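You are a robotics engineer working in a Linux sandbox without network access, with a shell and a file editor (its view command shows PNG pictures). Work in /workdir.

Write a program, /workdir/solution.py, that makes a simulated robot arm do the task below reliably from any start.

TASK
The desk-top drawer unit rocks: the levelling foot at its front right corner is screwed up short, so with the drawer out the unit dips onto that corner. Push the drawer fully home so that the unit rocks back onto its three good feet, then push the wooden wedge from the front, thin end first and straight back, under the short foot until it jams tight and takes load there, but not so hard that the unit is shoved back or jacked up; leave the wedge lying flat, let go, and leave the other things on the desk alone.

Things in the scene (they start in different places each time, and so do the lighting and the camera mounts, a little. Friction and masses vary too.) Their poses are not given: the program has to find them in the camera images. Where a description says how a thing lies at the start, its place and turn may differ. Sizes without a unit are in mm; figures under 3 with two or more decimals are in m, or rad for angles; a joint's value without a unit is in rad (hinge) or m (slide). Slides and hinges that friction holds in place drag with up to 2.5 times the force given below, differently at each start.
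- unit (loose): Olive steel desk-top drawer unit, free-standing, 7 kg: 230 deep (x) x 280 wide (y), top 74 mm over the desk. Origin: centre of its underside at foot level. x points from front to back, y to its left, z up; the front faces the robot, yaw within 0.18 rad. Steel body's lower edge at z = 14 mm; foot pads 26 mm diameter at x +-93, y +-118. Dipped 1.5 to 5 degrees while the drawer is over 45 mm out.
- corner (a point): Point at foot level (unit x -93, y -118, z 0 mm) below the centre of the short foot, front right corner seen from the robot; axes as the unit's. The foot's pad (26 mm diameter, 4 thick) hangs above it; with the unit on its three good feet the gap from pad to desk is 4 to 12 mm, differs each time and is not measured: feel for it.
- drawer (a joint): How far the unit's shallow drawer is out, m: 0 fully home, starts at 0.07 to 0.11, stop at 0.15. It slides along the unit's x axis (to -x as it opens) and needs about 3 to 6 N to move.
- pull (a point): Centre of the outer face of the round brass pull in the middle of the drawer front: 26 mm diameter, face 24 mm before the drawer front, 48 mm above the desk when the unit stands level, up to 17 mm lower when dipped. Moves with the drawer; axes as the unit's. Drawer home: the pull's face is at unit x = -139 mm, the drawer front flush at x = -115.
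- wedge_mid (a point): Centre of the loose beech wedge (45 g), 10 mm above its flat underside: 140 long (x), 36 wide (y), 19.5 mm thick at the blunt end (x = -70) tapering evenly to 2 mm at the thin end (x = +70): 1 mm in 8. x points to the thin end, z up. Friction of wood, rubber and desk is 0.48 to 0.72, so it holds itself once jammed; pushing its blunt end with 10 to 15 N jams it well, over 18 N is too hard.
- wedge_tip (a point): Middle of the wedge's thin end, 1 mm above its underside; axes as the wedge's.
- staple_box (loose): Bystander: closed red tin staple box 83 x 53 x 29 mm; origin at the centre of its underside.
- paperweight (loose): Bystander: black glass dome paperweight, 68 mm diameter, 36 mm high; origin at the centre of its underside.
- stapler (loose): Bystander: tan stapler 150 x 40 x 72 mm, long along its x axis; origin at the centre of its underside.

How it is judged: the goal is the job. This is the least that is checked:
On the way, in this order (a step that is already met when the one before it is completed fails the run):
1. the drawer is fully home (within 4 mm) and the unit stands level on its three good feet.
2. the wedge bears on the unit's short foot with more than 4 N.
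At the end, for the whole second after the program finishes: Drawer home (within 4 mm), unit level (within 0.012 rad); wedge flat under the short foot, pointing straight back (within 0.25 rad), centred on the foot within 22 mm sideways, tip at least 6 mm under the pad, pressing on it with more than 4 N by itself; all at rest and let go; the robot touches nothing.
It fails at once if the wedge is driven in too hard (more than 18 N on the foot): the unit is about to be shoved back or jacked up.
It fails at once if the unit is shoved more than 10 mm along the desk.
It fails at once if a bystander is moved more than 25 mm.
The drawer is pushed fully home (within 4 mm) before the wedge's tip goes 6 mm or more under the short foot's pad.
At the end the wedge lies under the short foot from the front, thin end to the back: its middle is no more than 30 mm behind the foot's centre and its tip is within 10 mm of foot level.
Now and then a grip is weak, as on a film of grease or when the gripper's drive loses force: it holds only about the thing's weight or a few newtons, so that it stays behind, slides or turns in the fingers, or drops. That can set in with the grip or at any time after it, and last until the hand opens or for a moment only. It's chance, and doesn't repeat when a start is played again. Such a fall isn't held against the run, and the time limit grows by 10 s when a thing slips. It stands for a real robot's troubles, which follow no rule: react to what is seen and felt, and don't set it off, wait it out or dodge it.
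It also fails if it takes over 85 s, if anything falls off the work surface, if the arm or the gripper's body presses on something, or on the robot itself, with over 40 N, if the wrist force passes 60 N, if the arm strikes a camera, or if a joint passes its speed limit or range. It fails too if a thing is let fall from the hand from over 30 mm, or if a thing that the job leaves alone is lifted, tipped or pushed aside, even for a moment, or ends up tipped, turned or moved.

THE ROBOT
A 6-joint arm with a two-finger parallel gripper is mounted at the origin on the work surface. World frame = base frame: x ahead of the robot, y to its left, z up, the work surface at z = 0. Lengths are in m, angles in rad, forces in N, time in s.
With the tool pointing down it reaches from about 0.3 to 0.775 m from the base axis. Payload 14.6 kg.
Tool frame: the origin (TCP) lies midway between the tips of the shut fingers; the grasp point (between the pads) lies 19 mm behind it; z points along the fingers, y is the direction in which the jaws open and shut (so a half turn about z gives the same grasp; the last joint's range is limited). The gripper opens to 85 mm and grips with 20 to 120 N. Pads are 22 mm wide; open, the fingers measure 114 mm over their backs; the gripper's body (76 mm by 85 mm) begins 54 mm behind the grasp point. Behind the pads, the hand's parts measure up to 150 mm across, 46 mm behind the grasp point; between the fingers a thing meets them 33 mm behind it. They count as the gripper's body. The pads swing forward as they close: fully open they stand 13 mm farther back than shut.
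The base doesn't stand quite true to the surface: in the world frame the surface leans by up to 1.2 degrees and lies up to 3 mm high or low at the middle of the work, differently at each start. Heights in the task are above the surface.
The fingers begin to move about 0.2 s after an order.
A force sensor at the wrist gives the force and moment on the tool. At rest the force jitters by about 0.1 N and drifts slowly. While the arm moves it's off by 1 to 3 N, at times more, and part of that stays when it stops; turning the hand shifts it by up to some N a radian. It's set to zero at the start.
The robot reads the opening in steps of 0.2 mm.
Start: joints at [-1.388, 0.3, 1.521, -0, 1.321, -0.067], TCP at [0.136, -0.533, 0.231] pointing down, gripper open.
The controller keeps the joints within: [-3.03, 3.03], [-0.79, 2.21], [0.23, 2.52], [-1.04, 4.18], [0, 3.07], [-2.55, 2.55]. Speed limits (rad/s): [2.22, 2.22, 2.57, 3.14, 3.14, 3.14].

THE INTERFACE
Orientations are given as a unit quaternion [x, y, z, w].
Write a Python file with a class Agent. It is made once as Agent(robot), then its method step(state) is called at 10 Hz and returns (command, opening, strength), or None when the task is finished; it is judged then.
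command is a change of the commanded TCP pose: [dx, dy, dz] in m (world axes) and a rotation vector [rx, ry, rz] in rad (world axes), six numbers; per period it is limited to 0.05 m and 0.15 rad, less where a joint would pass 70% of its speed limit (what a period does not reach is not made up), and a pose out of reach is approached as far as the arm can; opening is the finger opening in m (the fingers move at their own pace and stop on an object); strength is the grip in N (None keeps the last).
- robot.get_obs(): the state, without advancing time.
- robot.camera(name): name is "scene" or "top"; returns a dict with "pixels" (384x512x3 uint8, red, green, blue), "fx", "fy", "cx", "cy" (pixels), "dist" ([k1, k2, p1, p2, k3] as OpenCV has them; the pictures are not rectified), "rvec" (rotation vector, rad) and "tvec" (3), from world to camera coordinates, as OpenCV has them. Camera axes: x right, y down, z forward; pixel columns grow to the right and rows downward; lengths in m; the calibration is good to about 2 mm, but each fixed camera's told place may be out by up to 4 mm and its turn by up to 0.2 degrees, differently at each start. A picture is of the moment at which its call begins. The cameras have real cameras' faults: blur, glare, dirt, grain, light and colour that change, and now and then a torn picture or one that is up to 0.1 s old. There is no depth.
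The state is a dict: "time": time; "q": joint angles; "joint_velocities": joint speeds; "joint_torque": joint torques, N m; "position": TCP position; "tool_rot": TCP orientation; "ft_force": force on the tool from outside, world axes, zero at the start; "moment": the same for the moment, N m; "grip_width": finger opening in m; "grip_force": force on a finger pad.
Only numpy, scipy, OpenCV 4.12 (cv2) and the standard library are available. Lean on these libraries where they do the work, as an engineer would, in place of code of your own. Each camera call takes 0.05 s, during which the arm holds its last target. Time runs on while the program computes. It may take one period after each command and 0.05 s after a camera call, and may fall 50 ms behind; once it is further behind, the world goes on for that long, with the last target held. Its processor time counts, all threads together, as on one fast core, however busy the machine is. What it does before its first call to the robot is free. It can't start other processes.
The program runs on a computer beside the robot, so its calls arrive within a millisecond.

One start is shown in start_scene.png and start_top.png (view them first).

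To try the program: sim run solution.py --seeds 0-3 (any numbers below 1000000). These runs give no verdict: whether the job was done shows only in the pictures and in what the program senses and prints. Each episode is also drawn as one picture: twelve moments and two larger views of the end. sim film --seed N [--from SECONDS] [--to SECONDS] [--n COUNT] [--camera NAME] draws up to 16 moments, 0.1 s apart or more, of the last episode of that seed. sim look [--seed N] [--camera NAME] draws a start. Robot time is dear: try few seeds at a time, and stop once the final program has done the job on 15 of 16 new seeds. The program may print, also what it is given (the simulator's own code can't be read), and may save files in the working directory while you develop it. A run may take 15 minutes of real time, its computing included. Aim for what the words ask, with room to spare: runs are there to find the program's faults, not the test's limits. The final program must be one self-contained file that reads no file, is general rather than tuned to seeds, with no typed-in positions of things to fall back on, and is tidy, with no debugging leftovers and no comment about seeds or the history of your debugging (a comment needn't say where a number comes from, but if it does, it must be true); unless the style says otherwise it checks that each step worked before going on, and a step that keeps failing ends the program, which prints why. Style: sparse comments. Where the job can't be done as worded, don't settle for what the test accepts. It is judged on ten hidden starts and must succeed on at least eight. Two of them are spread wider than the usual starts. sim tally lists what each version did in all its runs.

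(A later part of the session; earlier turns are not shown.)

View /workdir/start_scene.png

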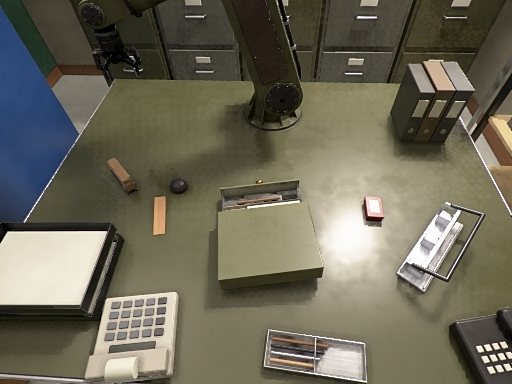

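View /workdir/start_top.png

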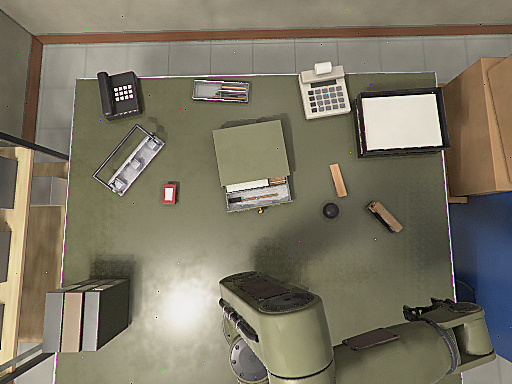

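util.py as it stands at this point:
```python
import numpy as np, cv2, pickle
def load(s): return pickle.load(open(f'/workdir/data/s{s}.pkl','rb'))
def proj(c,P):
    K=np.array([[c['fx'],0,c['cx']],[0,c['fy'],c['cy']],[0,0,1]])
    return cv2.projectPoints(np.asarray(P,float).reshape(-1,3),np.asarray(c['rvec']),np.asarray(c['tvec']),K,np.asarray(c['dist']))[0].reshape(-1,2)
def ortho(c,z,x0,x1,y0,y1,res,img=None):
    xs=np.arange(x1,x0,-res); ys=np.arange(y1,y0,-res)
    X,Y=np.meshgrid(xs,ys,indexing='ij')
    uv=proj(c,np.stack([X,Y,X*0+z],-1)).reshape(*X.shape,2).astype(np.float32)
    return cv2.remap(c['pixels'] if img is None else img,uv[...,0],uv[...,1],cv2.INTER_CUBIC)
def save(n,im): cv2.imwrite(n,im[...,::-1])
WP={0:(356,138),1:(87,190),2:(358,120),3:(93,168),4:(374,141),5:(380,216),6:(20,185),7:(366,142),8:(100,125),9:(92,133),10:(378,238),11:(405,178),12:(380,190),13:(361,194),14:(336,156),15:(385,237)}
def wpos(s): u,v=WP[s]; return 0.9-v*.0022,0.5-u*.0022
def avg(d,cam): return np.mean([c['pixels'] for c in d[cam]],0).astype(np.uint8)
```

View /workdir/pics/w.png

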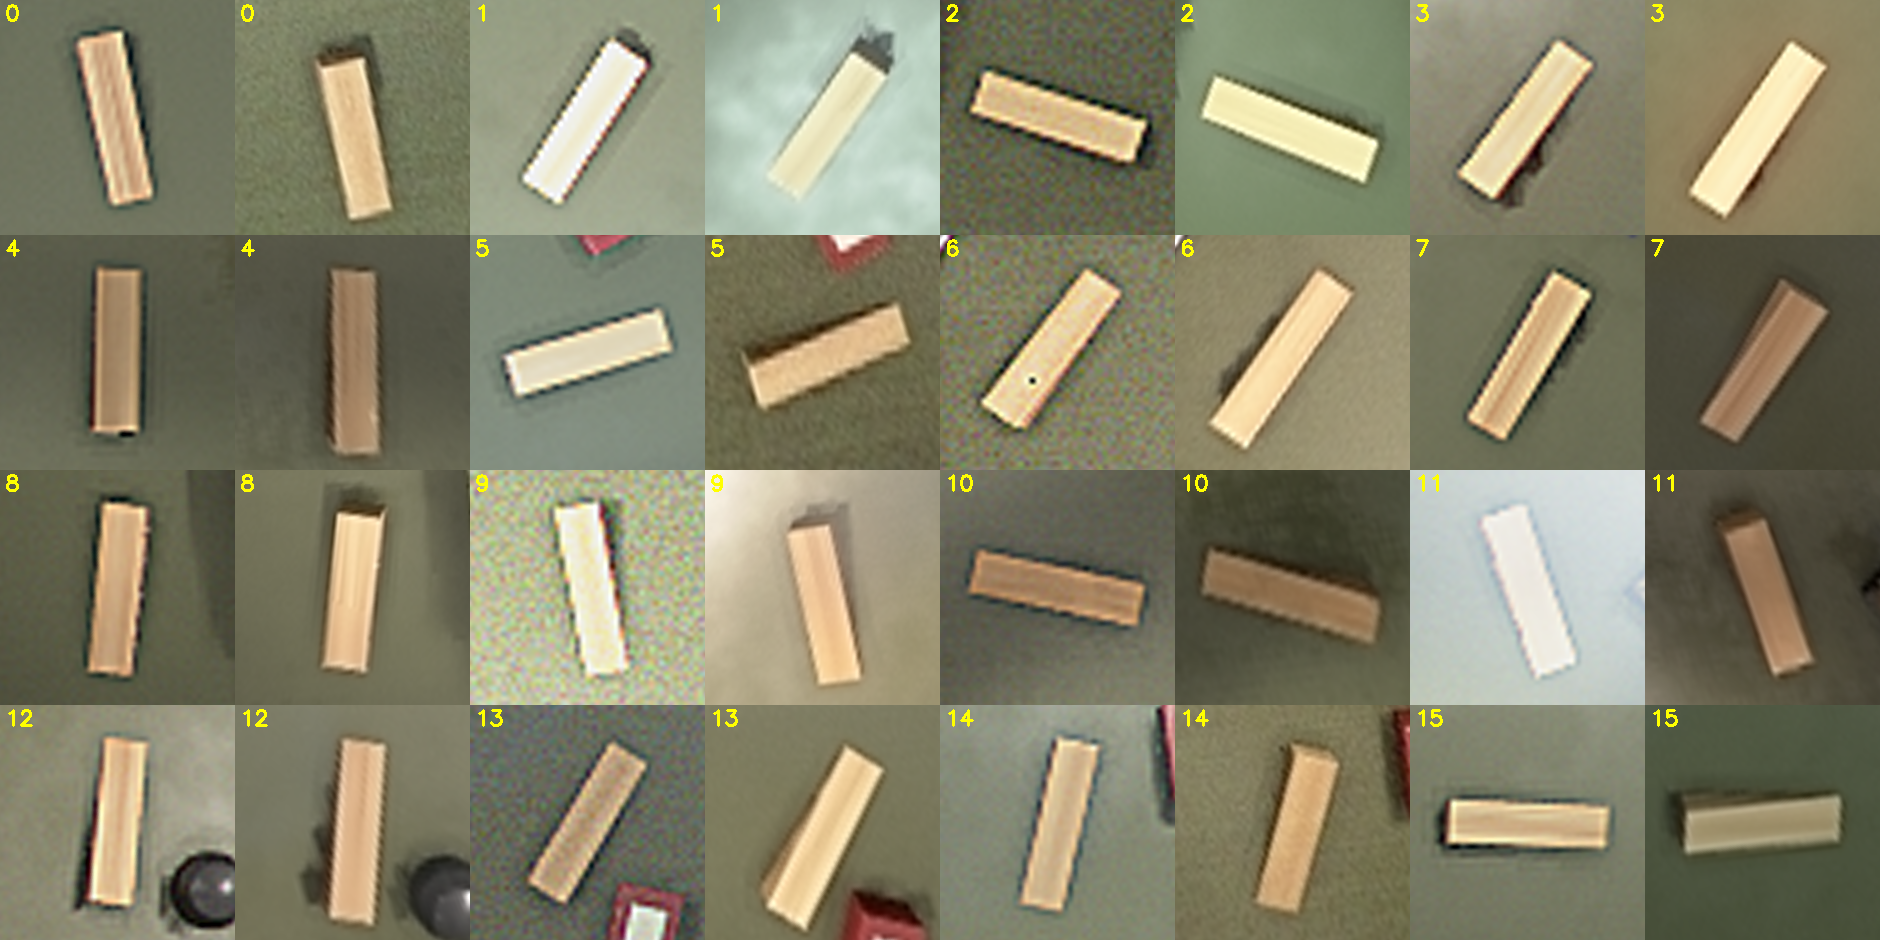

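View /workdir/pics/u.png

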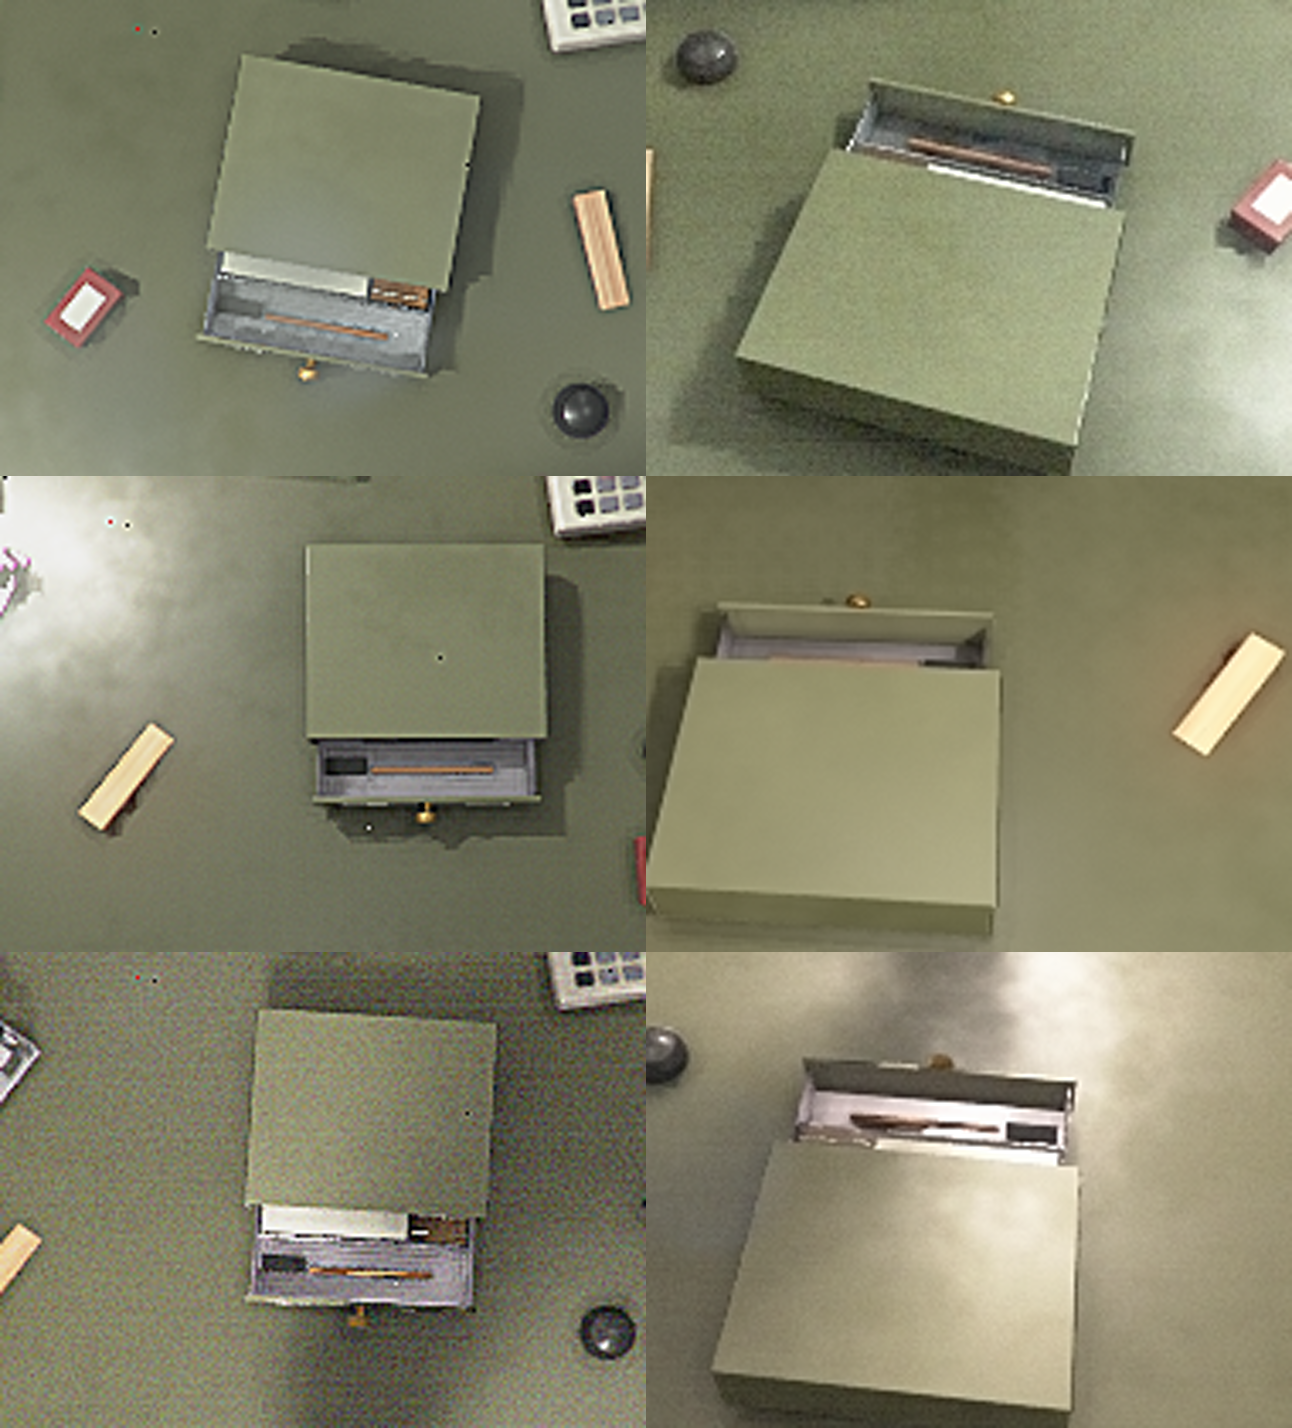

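```bash
cd /workdir; cat > vis.py <<'E'
import cv2
import numpy as np
from scipy.spatial.transform import Rotation as Rot

cv2.setNumThreads(1)

UNIT_HX, UNIT_HY, UNIT_TOP = 0.115, 0.140, 0.074
FOOT_X, FOOT_Y, PAD_R = 0.093, 0.118, 0.013
PULL_HOME, DRAWER_STOP = -0.139, 0.150
WEDGE_HL, WEDGE_HW, BLUNT, THIN = 0.070, 0.018, 0.0195, 0.002

RES = 0.003
GRID_X = np.arange(0.10, 0.95, RES)
GRID_Y = np.arange(-0.72, 0.72, RES)
GRID = np.stack(np.meshgrid(GRID_X, GRID_Y, indexing="ij"), -1)
WOOD = np.float32([4, -2, -1])  # RGB weights: bright and warm stands out from the olive desk


class Failure(Exception):
    pass


def wrap(a):
    return (a + np.pi) % (2 * np.pi) - np.pi


def to_world(pose, pts):
    """Planar poses (..., 3) = x, y, yaw applied to points (..., 2)."""
    pose, pts = np.asarray(pose), np.asarray(pts)
    c, s = np.cos(pose[..., 2]), np.sin(pose[..., 2])
    return np.stack([pose[..., 0] + c * pts[..., 0] - s * pts[..., 1],
                     pose[..., 1] + s * pts[..., 0] + c * pts[..., 1]], -1)


def to_local(pose, pts):
    return to_world([0, 0, -pose[2]], np.asarray(pts)[..., :2] - pose[:2])


class Desk:
    """The desk's plane, fitted to the points where the fingers have touched it."""

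    def __init__(self):
        self.points, self.coef = [], np.zeros(3)

    def add(self, p):
        self.points.append(p)
        pts = np.array(self.points)
        mid = pts.mean(0)
        d = pts - mid
        slope = np.linalg.solve(d[:, :2].T @ d[:, :2] + 1e-4 * np.eye(2), d[:, :2].T @ d[:, 2])
        self.coef = np.r_[slope, mid[2] - slope @ mid[:2]]

    def at(self, xy, height=0.0):
        xy = np.asarray(xy)[..., :2]
        z = xy @ self.coef[:2] + self.coef[2] + height
        return np.concatenate([xy, z[..., None]], -1)

    def height(self, p):
        return p[2] - self.at(p)[2]

    def frame(self, yaw):
        tilt = Rot.from_rotvec([self.coef[1], -self.coef[0], 0])
        return tilt * Rot.from_rotvec([0, 0, yaw])


class View:
    """One camera's picture, denoised over a few frames."""

    def __init__(self, frames):
        self.cal = frames[0]
        self.rot = cv2.Rodrigues(np.asarray(self.cal["rvec"], float))[0]
        stack = np.sort([f["pixels"] for f in frames], axis=0)
        self.img = stack[1:-1].mean(0, dtype=np.float32)

    def project(self, pts):
        c = self.cal
        p = (pts.reshape(-1, 3) @ self.rot.T + c["tvec"]).astype(np.float32)
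        x, y = p[:, 0] / p[:, 2], p[:, 1] / p[:, 2]
        k1, k2, p1, p2, k3 = map(float, c["dist"])
        r2 = x * x + y * y
        k = 1 + r2 * (k1 + r2 * (k2 + r2 * k3))
        u = c["fx"] * (x * k + 2 * p1 * x * y + p2 * (r2 + 2 * x * x)) + c["cx"]
        v = c["fy"] * (y * k + 2 * p2 * x * y + p1 * (r2 + 2 * y * y)) + c["cy"]
        return np.stack([u, v], -1).astype(np.float32).reshape(*pts.shape[:-1], 2)

    def sample(self, pts):
        uv = self.project(pts).reshape(len(pts), -1, 2)
        out = cv2.remap(self.img, uv, None, cv2.INTER_LINEAR, borderMode=cv2.BORDER_REPLICATE)
        return out.reshape(*pts.shape[:-1], 3)


def outline(hx, hy, nx, ny, gap, n=5):
    """Points just inside and outside a rectangle: (2, segments, n, 2), with the heights' x."""
    t = lambda k: np.linspace(-0.92, 0.92, k * n).reshape(k, n)
    edge, normal = [], []
    for s in (-1, 1):
        edge += [np.stack([t(nx) * hx, np.full((nx, n), s * hy)], -1),
                 np.stack([np.full((ny, n), s * hx), t(ny) * hy], -1)]
        normal += [np.tile([0, s], (nx, n, 1)), np.tile([s, 0], (ny, n, 1))]
    edge, normal = np.concatenate(edge), np.concatenate(normal)
    return np.stack([edge - gap * normal, edge + gap * normal]), edge


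def maximise(score, mean, spread, count=160, rounds=9):
    """Cross-entropy search; score takes a batch of parameter vectors."""
    rng = np.random.default_rng(0)
    mean, cov = np.array(mean, float), np.diag(np.square(spread))
    for _ in range(rounds):
        batch = rng.multivariate_normal(mean, cov, count, method="cholesky")
        best = batch[np.argsort(score(batch))[-count // 8:]]
        mean, cov = best.mean(0), 0.25 * cov + 0.75 * np.cov(best.T)
    return mean, float(score(mean[None])[0])


def turned_maps(maps, yaw, score):
    """Applies an axis-aligned detector to plan views turned by yaw; returns its map, turned back."""
    h, w = GRID.shape[:2]
    c, s = abs(np.cos(yaw)), abs(np.sin(yaw))
    size = int(w * c + h * s), int(w * s + h * c)
    m = cv2.getRotationMatrix2D((w / 2, h / 2), -np.degrees(yaw), 1)
    m[:, 2] += (size[0] - w) / 2, (size[1] - h) / 2
    total = sum(score(cv2.warpAffine(a, m, size, borderMode=cv2.BORDER_REPLICATE)) for a in maps)
    return cv2.warpAffine(total, m, (w, h), flags=cv2.INTER_LINEAR | cv2.WARP_INVERSE_MAP)


def shifted(a, dx, dy):
    return np.roll(a, (-round(dx / RES), -round(dy / RES)), (0, 1))


def fit_unit(views, desk, guess):
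    """Fits the edges of the unit's top; returns its pose, its dip and the fit's score."""
    pts, edge = outline(UNIT_HX, UNIT_HY, 4, 4, 0.002)
    axis = np.array([FOOT_X, -FOOT_Y]) / np.hypot(FOOT_X, FOOT_Y)
    down = np.array([axis[1], -axis[0]])

    def score(p):
        q = p[:, None, None, None, :]
        dip = q[..., 3]
        xy = to_world(q[..., :3], pts + dip[..., None] * UNIT_TOP * down)
        height = UNIT_TOP + q[..., 4] - dip * (edge @ down)
        total = -0.5 * (p[:, 4] / 0.012) ** 2 - 0.5 * (p[:, 5] / 0.003) ** 2
        for sign, view in zip((1, -1), views):
            shift = sign * q[..., 5:6] * np.array([0, 1])
            c = view.sample(desk.at(xy + shift, height)).mean(3)
            total = total + np.sqrt(np.minimum(np.linalg.norm(c[:, 0] - c[:, 1], axis=-1), 60)).sum(1)
        return total

    p, best = maximise(score, [*guess, 0, 0], [0.004, 0.004, 0.015, 0.025, 0.005, 0.002], 240, 11)
    return p[:3], p[3], best / (2 * len(edge))


def find_unit(views, desk):
    def sides(a):
        def edge(dx, dy, size):
            g = cv2.blur(cv2.Sobel(a, cv2.CV_32F, dx, dy, scale=0.25), size)
            g = np.sqrt(np.minimum(np.abs(g), 40))
            return cv2.blur(cv2.dilate(g, np.ones((3, 3))), (3 * size[0] - 2, 3 * size[1] - 2))
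        across, along = edge(0, 1, (27, 1)), edge(1, 0, (1, 23))
        four = [shifted(across, s * UNIT_HX, 0) for s in (-1, 1)]
        four += [shifted(along, 0, s * UNIT_HY) for s in (-1, 1)]
        clutter = cv2.blur(across + along, (65, 49))
        return sum(four) + 2 * np.minimum.reduce(four) - 2 * clutter

    maps = [v.sample(desk.at(GRID, UNIT_TOP))[..., 1].copy() for v in views]
    reach = np.hypot(GRID[..., 0], GRID[..., 1])
    allowed = (reach > 0.45) & (reach < 0.88) & (abs(GRID[..., 1]) < GRID[..., 0])
    found = []
    for yaw in np.arange(-0.32, 0.33, 0.04):
        s = turned_maps(maps, yaw, sides) * allowed
        found.append((s.max(), *GRID.reshape(-1, 2)[s.argmax()], yaw))
    fits = [fit_unit(views, desk, [*f[1:], 0.05]) for f in sorted(found)[-3:]]
    return max(fits, key=lambda f: f[2])


def wedge_top(x):
    return (BLUNT + THIN) / 2 - x * (BLUNT - THIN) / (2 * WEDGE_HL)


def fit_wedge(views, desk, guess):
    """Fits the edges of the wedge's sloping top; returns its pose and the fit's score."""
    pts, edge = outline(WEDGE_HL, WEDGE_HW, 3, 1, 0.002)
    height = wedge_top(edge[..., 0])
    weight = np.where(np.ptp(edge[..., 0], axis=1) == 0, 2.0, 1.0)
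    weight /= 2 * weight.sum()

    def score(p):
        q = p[:, None, None, None, :]
        xy = to_world(q[..., :3], pts)
        total = -0.05 * (p[:, 3:] ** 2).sum(1) / 0.003 ** 2
        for sign, view in zip((1, -1), views):
            c = view.sample(desk.at(xy + sign * q[..., 3:], height)).mean(3)
            step = (c[:, 0] - c[:, 1]) @ WOOD
            total = total + (np.sign(step) * np.sqrt(abs(step))) @ weight
        return total

    p, best = maximise(score, [*guess, 0, 0], [0.004, 0.004, 0.05, 0.002, 0.002])
    return np.r_[p[:2], wrap(p[2])], best, p[3:]


def find_wedge(views, desk, unit):
    """Returns the wedge's pose, the fit's score and its lead over the fit turned end for end."""
    def bar(a):
        block, cap = cv2.blur(a, (6, 13)), cv2.blur(a, (7, 4))
        flank = block - np.maximum(shifted(block, 0, 0.033), shifted(block, 0, -0.033))
        parts = [shifted(flank, x, 0) for x in (-0.042, 0, 0.042)]
        parts += [shifted(cap, s * 0.054, 0) - shifted(cap, s * 0.087, 0) for s in (-1, 1)]
        return np.sqrt(np.maximum(np.minimum.reduce(parts), 0))

    maps = [v.sample(desk.at(GRID, 0.01)) @ WOOD for v in views]
    yaws = np.arange(0, np.pi, np.pi / 20)
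    scores = np.array([turned_maps(maps, yaw, bar) for yaw in yaws])
    reach = np.hypot(GRID[..., 0], GRID[..., 1])
    on_unit = (abs(to_local(unit, GRID)) < [UNIT_HX, UNIT_HY]).all(-1)
    peak = scores.max(0) * ((reach > 0.25) & (reach < 0.82) & ~on_unit)
    found = []
    for _ in range(3):
        i, j = np.unravel_index(peak.argmax(), peak.shape)
        yaw = yaws[scores[:, i, j].argmax()]
        fits = sorted((fit_wedge(views, desk, [*GRID[i, j], yaw + turn]) for turn in (0, np.pi)),
                      key=lambda f: -f[1])
        found.append((fits[0][0], fits[0][1], fits[0][1] - fits[1][1], fits[0][2], peak[i,j]))
        peak[np.linalg.norm(GRID - GRID[i, j], axis=-1) < 0.05] = 0
    return found
E
cat > tv.py <<'E'
from util import *; from vis import *; import time
np.set_printoptions(precision=3,suppress=True)
ims=[]
for s in range(16):
    d=load(s); views=[View(d[c]) for c in('top','scene')]; desk=Desk()
    t=time.process_time(); u,dip,sc=find_unit(views,desk); t1=time.process_time()
    f=find_wedge(views,desk,u); t2=time.process_time()
    print(s,u,round(dip,3),round(sc,2),'t %.2f %.2f'%(t1-t,t2-t1),'true',np.round(wpos(s),2))
    for w in f: print('     ',w[0],'%.2f lead %.2f'%w[1:3],w[3]*1e3,'%.1f'%w[4])
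    w=max(f,key=lambda a:a[1])[0]
    im=ortho(d['top'][0],0.074,0.2,0.9,-0.55,0.5,0.0022).copy()
    px=lambda p:np.int32(np.stack([(0.5-p[...,1]),(0.9-p[...,0])],-1)/.0022)
    for p in px(to_world(u,np.array([[1,1],[1,-1],[-1,-1],[-1,1]])*[.115,.14])): cv2.circle(im,tuple(map(int,p)),3,(255,0,0),1)
    a,b=px(to_world(w,[[0,0],[.07,0]])); cv2.arrowedLine(im,tuple(map(int,a)),tuple(map(int,b)),(0,0,255),1)
    ims.append(im)
save('pics/o.png',np.vstack([np.hstack(ims[i*4:i*4+4]) for i in range(4)]))
E
OMP_NUM_THREADS=1 python3 tv.py
```

View /workdir/pics/o.png

```text
0 [ 0.679  0.028 -0.178] 0.09 7.32 t 0.70 0.53 true [ 0.6  -0.28]
      [ 0.589 -0.28  -2.92 ] 12.38 lead 2.34 [4.163 1.571] 30.5
      [ 0.375 -0.537  0.874] 7.24 lead 1.69 [ 7.725 -6.184] 12.3
      [ 0.337 -0.562 -2.228] 4.04 lead 0.26 [-0.147 -2.594] 11.1
1 [0.65  0.028 0.166] 0.04 7.39 t 0.43 0.36 true [0.48 0.31]
      [0.481 0.305 2.548] 7.47 lead 0.25 [-2.93  2.55] 21.6
      [ 0.392 -0.472 -2.546] 7.33 lead 0.60 [ 1.869 -1.243] 15.2
      [ 0.484 -0.005 -1.415] 3.94 lead 0.09 [-1.517 -1.001] 12.2
2 [ 0.675  0.021 -0.15 ] 0.1 7.57 t 0.67 0.48 true [ 0.64 -0.29]
      [ 0.634 -0.283  1.234] 12.62 lead 3.57 [ 0.673 -2.505] 29.9
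      [ 0.409 -0.539 -2.3  ] 6.13 lead 0.73 [ 5.522 -8.867] 13.8
      [ 0.42  -0.332  0.347] 4.95 lead 0.61 [0.844 0.813] 10.4
3 [ 0.692 -0.063  0.033] 0.07 7.47 t 0.56 0.41 true [0.53 0.3 ]
      [ 0.528  0.295 -0.601] 10.32 lead 1.90 [-0.318 -1.314] 23.0
      [ 0.398 -0.566 -2.725] 7.42 lead 0.36 [ 5.204 -1.335] 19.7
      [ 0.364 -0.578 -2.75 ] 7.43 lead 0.36 [-1.692 -3.08 ] 11.8
4 [ 0.653  0.086 -0.147] -0.006 7.46 t 0.51 0.38 true [ 0.59 -0.32]
      [ 0.59 -0.32 -0.04] 11.22 lead 2.29 [ 0.304 -0.138] 26.4
      [ 0.389 -0.533  0.882] 7.20 lead 1.34 [ 7.122 -6.225] 12.6
      [ 0.356 -0.553 -2.209] 3.88 lead 0.26 [-0.434 -0.229] 10.5
5 [ 0.679  0.148 -0.077] 0.055 7.47 t 0.57 0.62 true [ 0.42 -0.34]
      [ 0.428 -0.335 -1.28 ] 11.38 lead 3.10 [-3.481  1.697] 27.7
      [ 0.36  -0.547  0.989] 7.37 lead 0.65 [ 4.331 -4.842] 13.9
      [ 0.328 -0.57  -2.136] 4.22 lead 0.27 [-3.307  1.439] 11.1
6 [ 0.693 -0.    -0.051] 0.028 7.3 t 0.61 0.43 true [0.49 0.46]
      [ 0.497  0.457 -0.593] 10.84 lead 1.50 [-0.179 -2.646] 26.4
      [ 0.424 -0.503 -2.446] 7.45 lead 0.46 [ 3.302 -4.306] 15.1
      [ 0.449 -0.484  0.61 ] 8.23 lead 0.50 [ 4.128 -4.093] 14.0
7 [ 0.624  0.19  -0.098] 0.082 6.67 t 0.49 0.44 true [ 0.59 -0.31]
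      [ 0.583 -0.302  2.605] 11.77 lead 2.57 [-0.337 -1.113] 29.0
      [ 0.419 -0.523 -2.974] 7.21 lead 1.38 [1.135 2.326] 18.0
      [ 0.378 -0.527 -2.992] 6.13 lead 0.06 [-2.275  1.79 ] 10.7
8 [0.67  0.022 0.096] 0.056 7.71 t 0.67 0.46 true [0.62 0.28]
      [0.625 0.278 3.015] 13.07 lead 2.23 [-3.045 -0.128] 30.7
      [ 0.406 -0.549  0.093] 7.48 lead 0.19 [-4.341  3.335] 13.8
      [ 0.548  0.033 -1.459] 2.43 lead 0.47 [ 2.105 -2.752] 8.1
9 [ 0.661 -0.013  0.096] 0.073 7.4 t 0.67 0.53 true [0.61 0.3 ]
      [ 0.601  0.292 -3.001] 8.12 lead 1.60 [ 1.983 -1.592] 20.0
      [ 0.33 -0.49  1.06] 6.09 lead 0.45 [-6.024 -1.362] 13.3
      [ 0.378 -0.485  0.932] 5.27 lead 0.43 [ 0.831 -2.943] 13.2
10 [ 0.69   0.01  -0.131] 0.046 7.61 t 0.68 0.55 true [ 0.38 -0.33]
      [ 0.378 -0.326  1.373] 11.47 lead 3.11 [-1.361 -1.339] 26.9
      [ 0.425 -0.557  0.227] 7.63 lead 0.51 [ 1.061 -0.126] 17.0
      [ 0.532  0.001 -1.753] 4.59 lead 0.91 [ 3.799 -7.628] 8.8
11 [ 0.671  0.084 -0.17 ] 0.054 7.07 t 0.65 0.34 true [ 0.51 -0.39]
      [ 0.506 -0.39  -2.775] 8.21 lead 1.42 [-1.451  0.943] 21.7
      [ 0.433 -0.585 -2.322] 4.79 lead 0.06 [ 4.842 -3.36 ] 9.9
      [0.5   0.052 1.497] 4.86 lead 1.10 [-0.521  3.297] 8.1
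12 [ 0.651  0.015 -0.118] 0.04 7.58 t 0.55 0.39 true [ 0.48 -0.34]
      [ 0.483 -0.334 -0.146] 11.69 lead 1.65 [-0.256  1.104] 28.5
      [ 0.314 -0.595 -2.117] 5.17 lead 0.58 [-1.84  -2.141] 14.8
      [0.477 0.027 1.438] 5.07 lead 0.35 [1.833 3.162] 12.4
13 [ 0.622  0.191 -0.084] 0.055 7.43 t 0.62 0.58 true [ 0.47 -0.29]
      [ 0.472 -0.292 -0.557] 11.57 lead 2.16 [1.704 0.209] 28.7
      [ 0.414 -0.583 -1.955] 4.88 lead 0.16 [-4.527  3.883] 13.1
      [ 0.458 -0.562  1.169] 5.45 lead 0.32 [8.79  0.025] 11.7
14 [0.682 0.088 0.133] 0.056 7.7 t 0.74 0.53 true [ 0.56 -0.24]
      [ 0.554 -0.239  2.932] 11.89 lead 2.27 [-0.746  0.196] 28.3
      [ 0.368 -0.557  0.682] 6.43 lead 0.64 [ 7.086 -1.018] 14.3
      [ 0.342 -0.576 -2.385] 6.78 lead 1.74 [ 3.067 -7.037] 13.9
15 [ 0.656  0.007 -0.166] 0.03 7.11 t 0.63 0.56 true [ 0.38 -0.35]
      [ 0.382 -0.343 -1.602] 10.83 lead 3.70 [-4.282 -0.26 ] 25.9
      [ 0.486 -0.561 -2.481] 8.10 lead 0.19 [ 1.464 -4.99 ] 17.9
      [ 0.476  0.026 -1.739] 5.26 lead 1.13 [-2.143  0.04 ] 10.8
```

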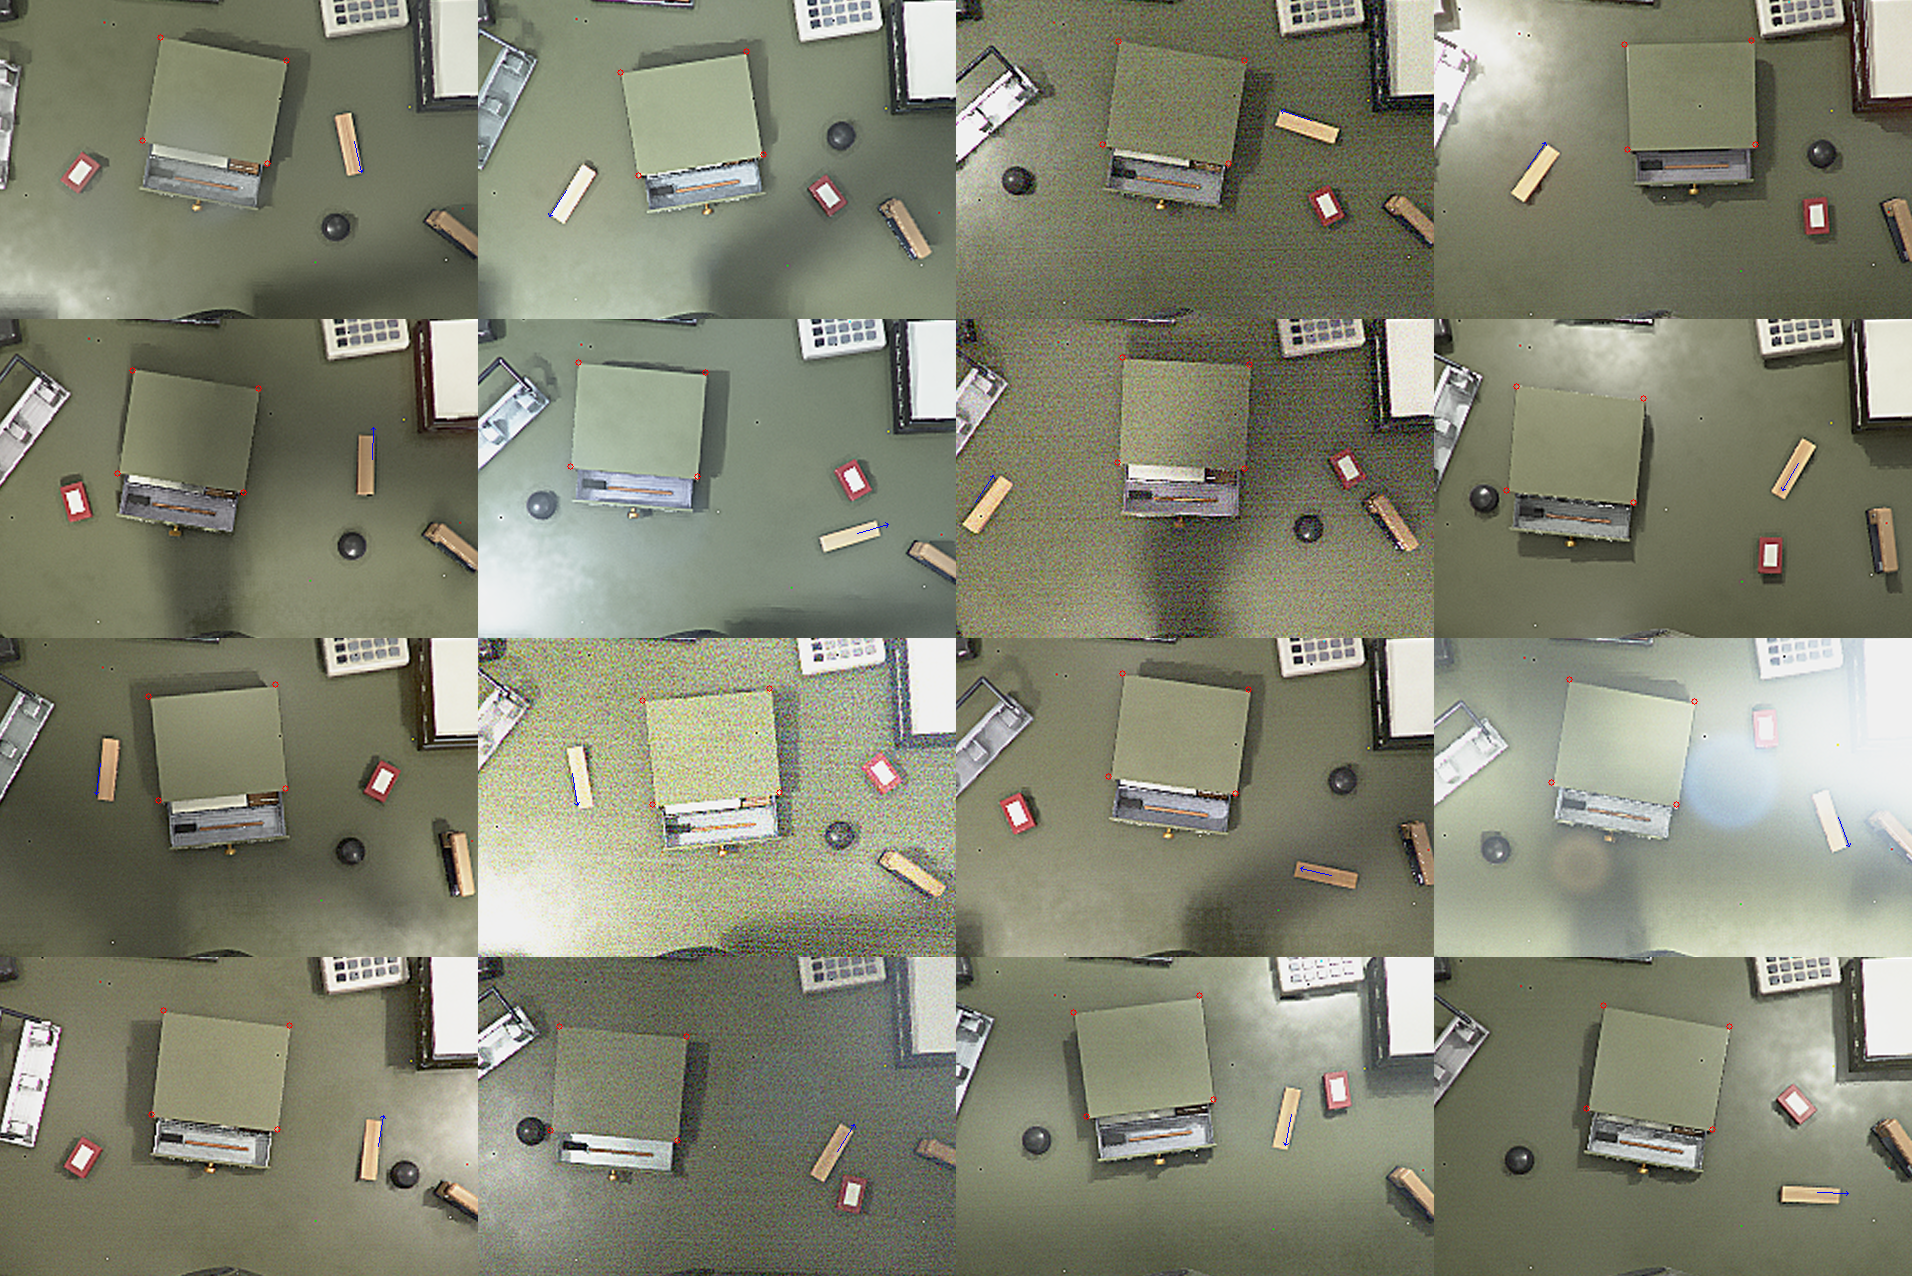

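```bash
cd /workdir; cat vis.py > exp.py; cat >> exp.py <<'E'
class Agent:
    def __init__(s, robot): s.r=robot; s.g=s.run(); s.op=0.0; s.tag=''
    def step(s, st):
        s.st=st
        c=next(s.g,None)
        if c is None: return None
        if s.tag: print(s.tag,'%.1f'%st['time'],np.round(s.p*1e3,1),np.round((st['position']-s.p)*1e3,2),np.round(st['ft_force'],1),round(st['grip_width']*1e3,1))
        return c,s.op,40
    def to(s,p,R=None):
        R=s.R if R is None else R
        c=np.r_[p-s.p,(R*s.R.inv()).as_rotvec()]; s.p=np.array(p); s.R=R; return c
    def mv(s,p,R,n):
        p0,R0=s.p,s.R; rv=(R*R0.inv()).as_rotvec()
        for i in range(1,n+1):
            a=.5-.5*np.cos(np.pi*i/n); yield s.to(p0+a*(p-p0),Rot.from_rotvec(a*rv)*R0)
    def hold(s,n):
        for i in range(n): yield np.zeros(6)
    def run(s):
        s.p=s.st['position'].copy(); s.R=Rot.from_quat(s.st['tool_rot'])
        views=[View([s.r.camera(c) for _ in range(3)]) for c in('top','scene')]; desk=Desk()
        u,dip,sc=find_unit(views,desk); print(u,dip)
        R=desk.frame(u[2])*Rot.from_rotvec([np.pi,0,0])
        xy=to_world(u,[-.29,0])
        yield from s.mv(desk.at(xy,.12),R,20)
        s.tag='dn'
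        yield from s.mv(desk.at(xy,.015),R,7)
        yield from s.hold(4)
        f0=s.st['ft_force']
        while (s.st['ft_force']-f0)[2]<4: yield s.to(s.p-[0,0,.001])
        yield from s.hold(3)
        desk.add(s.st['position'])
        yield from s.mv(desk.at(xy,.022),R,4)
        yield from s.hold(3)
        s.tag='push'
        f0=s.st['ft_force']; ax=R.apply([1,0,0])
        while -(s.st['ft_force']-f0)@ax<20:
            x=to_local(u,s.p)[0]+.011
            if x>-.125: break
            yield s.to(s.p+ax*(.004 if x<-.152 else .0006))
        print('face',to_local(u,s.st['position'])[0]+.011)
        yield from s.hold(3)
        yield from s.mv(s.p-ax*.02,R,5)
        yield from s.hold(3)
E
sim run exp.py --seeds 0
```

```text
seed 0: ran (13.92 s, 0.33 s of it while the program computed)
  peaks (forces smoothed over 0.04 s; joint_speed as a share of its limit): {'wrist_N': 25.61, 'joint_speed': 0.66}
  printed:
    [ 0.67879947  0.0284057  -0.17782385] 0.08842129328068488
    dn 2.6 [393.4  79.7 114.8] [-3.09 -6.67  6.9 ] [ 1.8 -1.1 -0.2] 0.0
    dn 2.7 [393.4  79.7 100.2] [-2.92 -7.42 16.66] [ 1.8 -0.5 -0.9] 0.0
    dn 2.8 [393.4  79.7  79.2] [-2.71 -7.96 23.35] [ 1.7 -0.4 -0. ] 0.0
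    dn 2.9 [393.4  79.7  55.8] [-2.81 -8.17 25.31] [ 3.1 -0.8 -0.5] 0.0
    dn 3.0 [393.4  79.7  34.8] [-3.09 -8.26 22.49] [ 2.1 -1.6  1. ] 0.0
    dn 3.1 [393.4  79.7  20.2] [-3.47 -8.33 15.53] [ 2.1 -0.6 -0.5] 0.0
    dn 3.2 [393.4  79.7  15. ] [-3.83 -8.37  5.83] [ 1.8 -1.4  0.5] 0.0
    dn 3.3 [393.4  79.7  15. ] [-3.99 -8.31  0.72] [ 1.9 -1.   0.1] 0.0
    dn 3.4 [393.4  79.7  15. ] [-3.44 -8.06  1.62] [ 1.4 -0.7  0.1] 0.0
    dn 3.5 [393.4  79.7  15. ] [-2.8  -7.82  2.51] [ 1.6 -0.4 -0.1] 0.0
    dn 3.6 [393.4  79.7  15. ] [-2.63 -7.68  2.77] [ 1.3 -0.5 -0.2] 0.0
    dn 3.7 [393.4  79.7  14. ] [-2.6  -7.6   3.85] [ 1.1 -0.5 -0.2] 0.0
    dn 3.8 [393.4  79.7  13. ] [-2.57 -7.56  3.8 ] [ 1.6 -0.7 -0.1] 0.0
    dn 3.9 [393.4  79.7  12. ] [-2.76 -7.56  3.43] [ 1.3 -0.5 -0.2] 0.0
    dn 4.0 [393.4  79.7  11. ] [-2.92 -7.58  3.13] [ 1.4 -0.2  0. ] 0.0
    dn 4.1 [393.4  79.7  10. ] [-3.02 -7.59  2.95] [ 1.6 -0.8 -0.1] 0.0
    dn 4.2 [393.4  79.7   9. ] [-3.06 -7.6   2.85] [ 1.8 -0.7  0.1] 0.0
    dn 4.3 [393.4  79.7   8. ] [-3.07 -7.61  2.81] [ 1.6 -0.5 -0.4] 0.0
    dn 4.4 [393.4  79.7   7. ] [-3.08 -7.61  2.8 ] [ 1.5 -0.5 -0.3] 0.0
    dn 4.5 [393.4  79.7   6. ] [-3.07 -7.61  2.8 ] [ 1.7 -0.4 -0.1] 0.0
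    dn 4.6 [393.4  79.7   5. ] [-3.07 -7.61  2.81] [ 1.6 -0.8 -0.1] 0.0
    dn 4.7 [393.4  79.7   4. ] [-3.06 -7.61  2.82] [ 1.7 -0.6 -0. ] 0.0
    dn 4.8 [393.4  79.7   3. ] [-3.06 -7.61  2.82] [ 1.5 -0.6 -0.3] 0.0
    dn 4.9 [393.4  79.7   2. ] [-3.06 -7.61  2.82] [ 1.6 -0.6 -0.1] 0.0
    dn 5.0 [393.4  79.7   2. ] [-3.05 -7.61  1.83] [1.  0.  5.9] 0.0
    dn 5.1 [393.4  79.7   2. ] [-3.05 -7.6   1.91] [ 1.  -0.8  0.8] -0.0
    dn 5.2 [393.4  79.7   2. ] [-3.05 -7.61  1.91] [ 1.2 -0.6  0.8] -0.0
    dn 5.3 [393.4  79.7   5.5] [-3.05 -7.6  -1.59] [ 1.3 -0.7  0.8] -0.0
    dn 5.4 [393.4  79.7  14. ] [-3.28 -7.63 -6.7 ] [ 1.4 -0.7 -0.2] 0.0
    dn 5.5 [393.4  79.7  22.4] [-3.4  -7.65 -6.5 ] [ 1.6 -1.   0.5] 0.0
    dn 5.6 [393.4  79.7  25.9] [-3.02 -7.6  -0.83] [ 1.3 -0.4 -0.2] 0.0
    dn 5.7 [393.4  79.7  25.9] [-2.56 -7.56  3.1 ] [ 2.2 -1.1  0.1] 0.0
    dn 5.8 [393.4  79.7  25.9] [-2.65 -7.57  2.67] [ 1.8 -0.8 -0.2] 0.0
    dn 5.9 [393.4  79.7  25.9] [-3.06 -7.61  1.98] [ 2.  -0.6 -0. ] 0.0
    push 6.0 [397.3  79.   25.9] [-7.15 -6.92  1.71] [ 1.8 -0.5 -0. ] 0.0
    push 6.1 [401.2  78.3  25.9] [-7.31 -6.9   1.64] [ 1.6 -0.4 -0.2] 0.0
    push 6.2 [405.2  77.6  25.9] [-6.73 -6.96  1.77] [ 1.4 -1.3 -0.1] 0.0
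    push 6.3 [409.1  76.9  25.9] [-6.59 -6.99  1.81] [ 1.2 -0.7  0.4] 0.0
    push 6.4 [413.1  76.2  25.9] [-6.59 -6.99  1.83] [ 1.1 -0.7 -0.4] 0.0
    push 6.5 [417.   75.5  25.9] [-6.62 -6.99  1.85] [ 1.2 -1.1 -0.2] 0.0
    push 6.6 [420.9  74.8  25.9] [-6.64 -6.98  1.87] [ 1.2 -0.5  0.1] 0.0
    push 6.7 [424.9  74.   25.9] [-6.66 -6.97  1.89] [ 1.9 -0.5  0.1] 0.0
    push 6.8 [428.8  73.3  25.9] [-6.66 -6.97  1.9 ] [ 1.8 -0.6 -0.1] 0.0
    push 6.9 [432.7  72.6  25.9] [-7.31 -6.9   1.74] [-6.7  2.   5.5] 0.0
    push 7.0 [436.7  71.9  25.9] [-7.46 -6.85  1.76] [-4.7  0.7  4.9] 0.0
    push 7.1 [440.6  71.2  25.9] [-7.42 -6.84  1.8 ] [-4.9  1.3  5.5] 0.0
    push 7.2 [444.6  70.5  25.9] [-7.41 -6.83  1.81] [-4.5  1.4  5.1] 0.0
    push 7.3 [448.5  69.8  25.9] [-7.41 -6.82  1.82] [-4.2  1.1  4.7] 0.0
    push 7.4 [452.4  69.1  25.9] [-7.4  -6.81  1.82] [-4.9  1.3  5.2] 0.0
    push 7.5 [456.4  68.4  25.9] [-7.4  -6.81  1.82] [-4.2  1.5  5. ] 0.0
    push 7.6 [460.3  67.7  25.9] [-7.4  -6.81  1.82] [-4.6  1.4  4.1] 0.0
    push 7.7 [464.2  67.   25.9] [-7.39 -6.8   1.82] [-4.8  1.5  4.3] 0.0
    push 7.8 [468.2  66.3  25.9] [-7.39 -6.8   1.82] [-4.4  1.5  4.9] 0.0
    push 7.9 [472.1  65.6  25.9] [-7.39 -6.8   1.82] [-4.5  1.7  5.2] 0.0
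    push 8.0 [476.   64.8  25.9] [-7.38 -6.79  1.82] [-4.5  1.3  4.4] 0.0
    push 8.1 [480.   64.1  25.9] [-7.38 -6.79  1.82] [-4.8  1.4  4.8] 0.0
    push 8.2 [483.9  63.4  25.9] [-7.38 -6.79  1.82] [-4.8  1.3  5.1] 0.0
    push 8.3 [487.9  62.7  25.9] [-7.38 -6.78  1.82] [-4.6  0.4  5.2] 0.0
    push 8.4 [491.8  62.   25.9] [-7.36 -6.77  1.82] [-4.3  1.4  4.8] 0.0
    push 8.5 [495.7  61.3  25.9] [-7.29 -6.77  1.82] [-3.   1.5  3.1] 0.0
    push 8.6 [499.7  60.6  25.9] [-7.26 -6.78  1.74] [-2.6  0.9  1.7] 0.0
    push 8.7 [503.6  59.9  25.9] [-7.07 -6.8   1.76] [-1.9  2.1  1.5] 0.0
    push 8.8 [507.5  59.2  25.9] [-6.94 -6.82  1.75] [-2.3  2.9  0.1] 0.0
    push 8.9 [511.5  58.5  25.9] [-6.88 -6.82  1.75] [-2.4  2.7  0.7] 0.0
    push 9.0 [515.4  57.8  25.9] [-6.86 -6.82  1.74] [-2.5  2.6  0.7] 0.0
    push 9.1 [519.4  57.1  25.9] [-6.86 -6.82  1.74] [-2.2  2.9  0.8] 0.0
    push 9.2 [519.9  57.   25.9] [-3.52 -7.42  1.73] [-2.5  2.7  0.2] 0.0
    push 9.3 [520.5  56.8  25.9] [-3.19 -7.6   1.83] [-0.9  1.3  1.2] 0.0
    push 9.4 [521.1  56.7  25.9] [-3.68 -7.52  1.83] [-2.4  1.8  1.8] 0.0
    push 9.5 [521.7  56.6  25.9] [-3.82 -7.49  1.84] [-2.1  1.6  0.8] 0.0
    push 9.6 [522.3  56.5  25.9] [-3.81 -7.49  1.84] [-2.   1.6  0.7] 0.0
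    push 9.7 [522.9  56.4  25.9] [-3.77 -7.5   1.84] [-2.4  1.4  0. ] 0.0
    push 9.8 [523.5  56.3  25.9] [-3.72 -7.5   1.84] [-2.   1.3 -0. ] 0.0
    push 9.9 [524.1  56.2  25.9] [-3.69 -7.51  1.85] [-2.   1.5 -0.1] 0.0
    push 10.0 [524.7  56.1  25.9] [-3.67 -7.51  1.85] [-2.4  1.6 -0.7] 0.0
    push 10.1 [525.3  56.   25.9] [-3.66 -7.51  1.85] [-2.1  1.9 -0.6] 0.0
    push 10.2 [525.8  55.9  25.9] [-3.65 -7.51  1.85] [-2.4  1.8 -0.6] 0.0
    push 10.3 [526.4  55.8  25.9] [-3.65 -7.51  1.85] [-2.1  1.7 -0.7] 0.0
    push 10.4 [527.   55.7  25.9] [-3.65 -7.5   1.85] [-1.9  1.7 -1. ] 0.0
    push 10.5 [527.6  55.6  25.9] [-3.65 -7.51  1.85] [-2.2  1.9 -1.3] 0.0
    push 10.6 [528.2  55.5  25.9] [-3.65 -7.5   1.86] [-2.1  1.8 -1.3] 0.0
    push 10.7 [528.8  55.4  25.9] [-3.65 -7.5   1.86] [-2.1  1.8 -1.5] 0.0
    push 10.8 [529.4  55.3  25.9] [-3.64 -7.5   1.86] [-2.2  1.7 -1.7] 0.0
    push 10.9 [530.   55.2  25.9] [-3.64 -7.5   1.86] [-2.2  2.  -2. ] 0.0
    push 11.0 [530.6  55.   25.9] [-3.64 -7.5   1.86] [-2.1  2.1 -2.1] 0.0
    push 11.1 [531.2  54.9  25.9] [-3.64 -7.5   1.86] [-2.3  2.  -2.5] 0.0
    push 11.2 [531.8  54.8  25.9] [-3.63 -7.51  1.87] [-2.1  2.  -2.5] 0.0
    push 11.3 [532.3  54.7  25.9] [-4.19 -7.41  1.83] [-11.3   3.4   4. ] 0.0
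    push 11.4 [532.9  54.6  25.9] [-4.79 -7.31  1.81] [-16.7   4.1   8.2] 0.0
    face -0.14063037326389563
    push 11.5 [532.9  54.6  25.9] [-4.8  -7.31  1.79] [-22.3   4.8  12.5] 0.0
    push 11.6 [532.9  54.6  25.9] [-4.82 -7.31  1.81] [-18.8   4.3  10. ] 0.0
    push 11.7 [532.9  54.6  25.9] [-4.81 -7.31  1.81] [-18.6   4.2   9.7] 0.0
    push 11.8 [531.1  55.   25.9] [-2.93 -7.65  1.81] [-18.4   4.2   9.7] 0.0
    push 11.9 [526.1  55.8  25.9] [ 1.89 -8.53  2.15] [ 1.8 -0.8 -0.1] 0.0
    push 12.0 [520.1  56.9  25.9] [ 3.82 -8.92  2.4 ] [ 1.8 -1.2 -0.4] 0.0
    push 12.1 [515.1  57.8  25.9] [ 2.14 -8.63  2.24] [ 2.2 -0.9 -0.1] 0.0
    push 12.2 [513.3  58.2  25.9] [-1.43 -7.97  2.08] [ 1.7 -0.5  0.2] 0.0
    push 12.3 [513.3  58.2  25.9] [-3.45 -7.56  2.04] [ 1.5 -0.2  0. ] 0.0
    push 12.4 [513.3  58.2  25.9] [-3.15 -7.58  2.05] [ 1.5 -0.3 -0.2] 0.0
    push 12.5 [513.3  58.2  25.9] [-2.87 -7.63  2.02] [ 1.7 -0.4 -0.1] 0.0
seed 0 drawn, picture: /workdir/pics/film_17_0.png
1 run
```

View /workdir/pics/film_17_0.png

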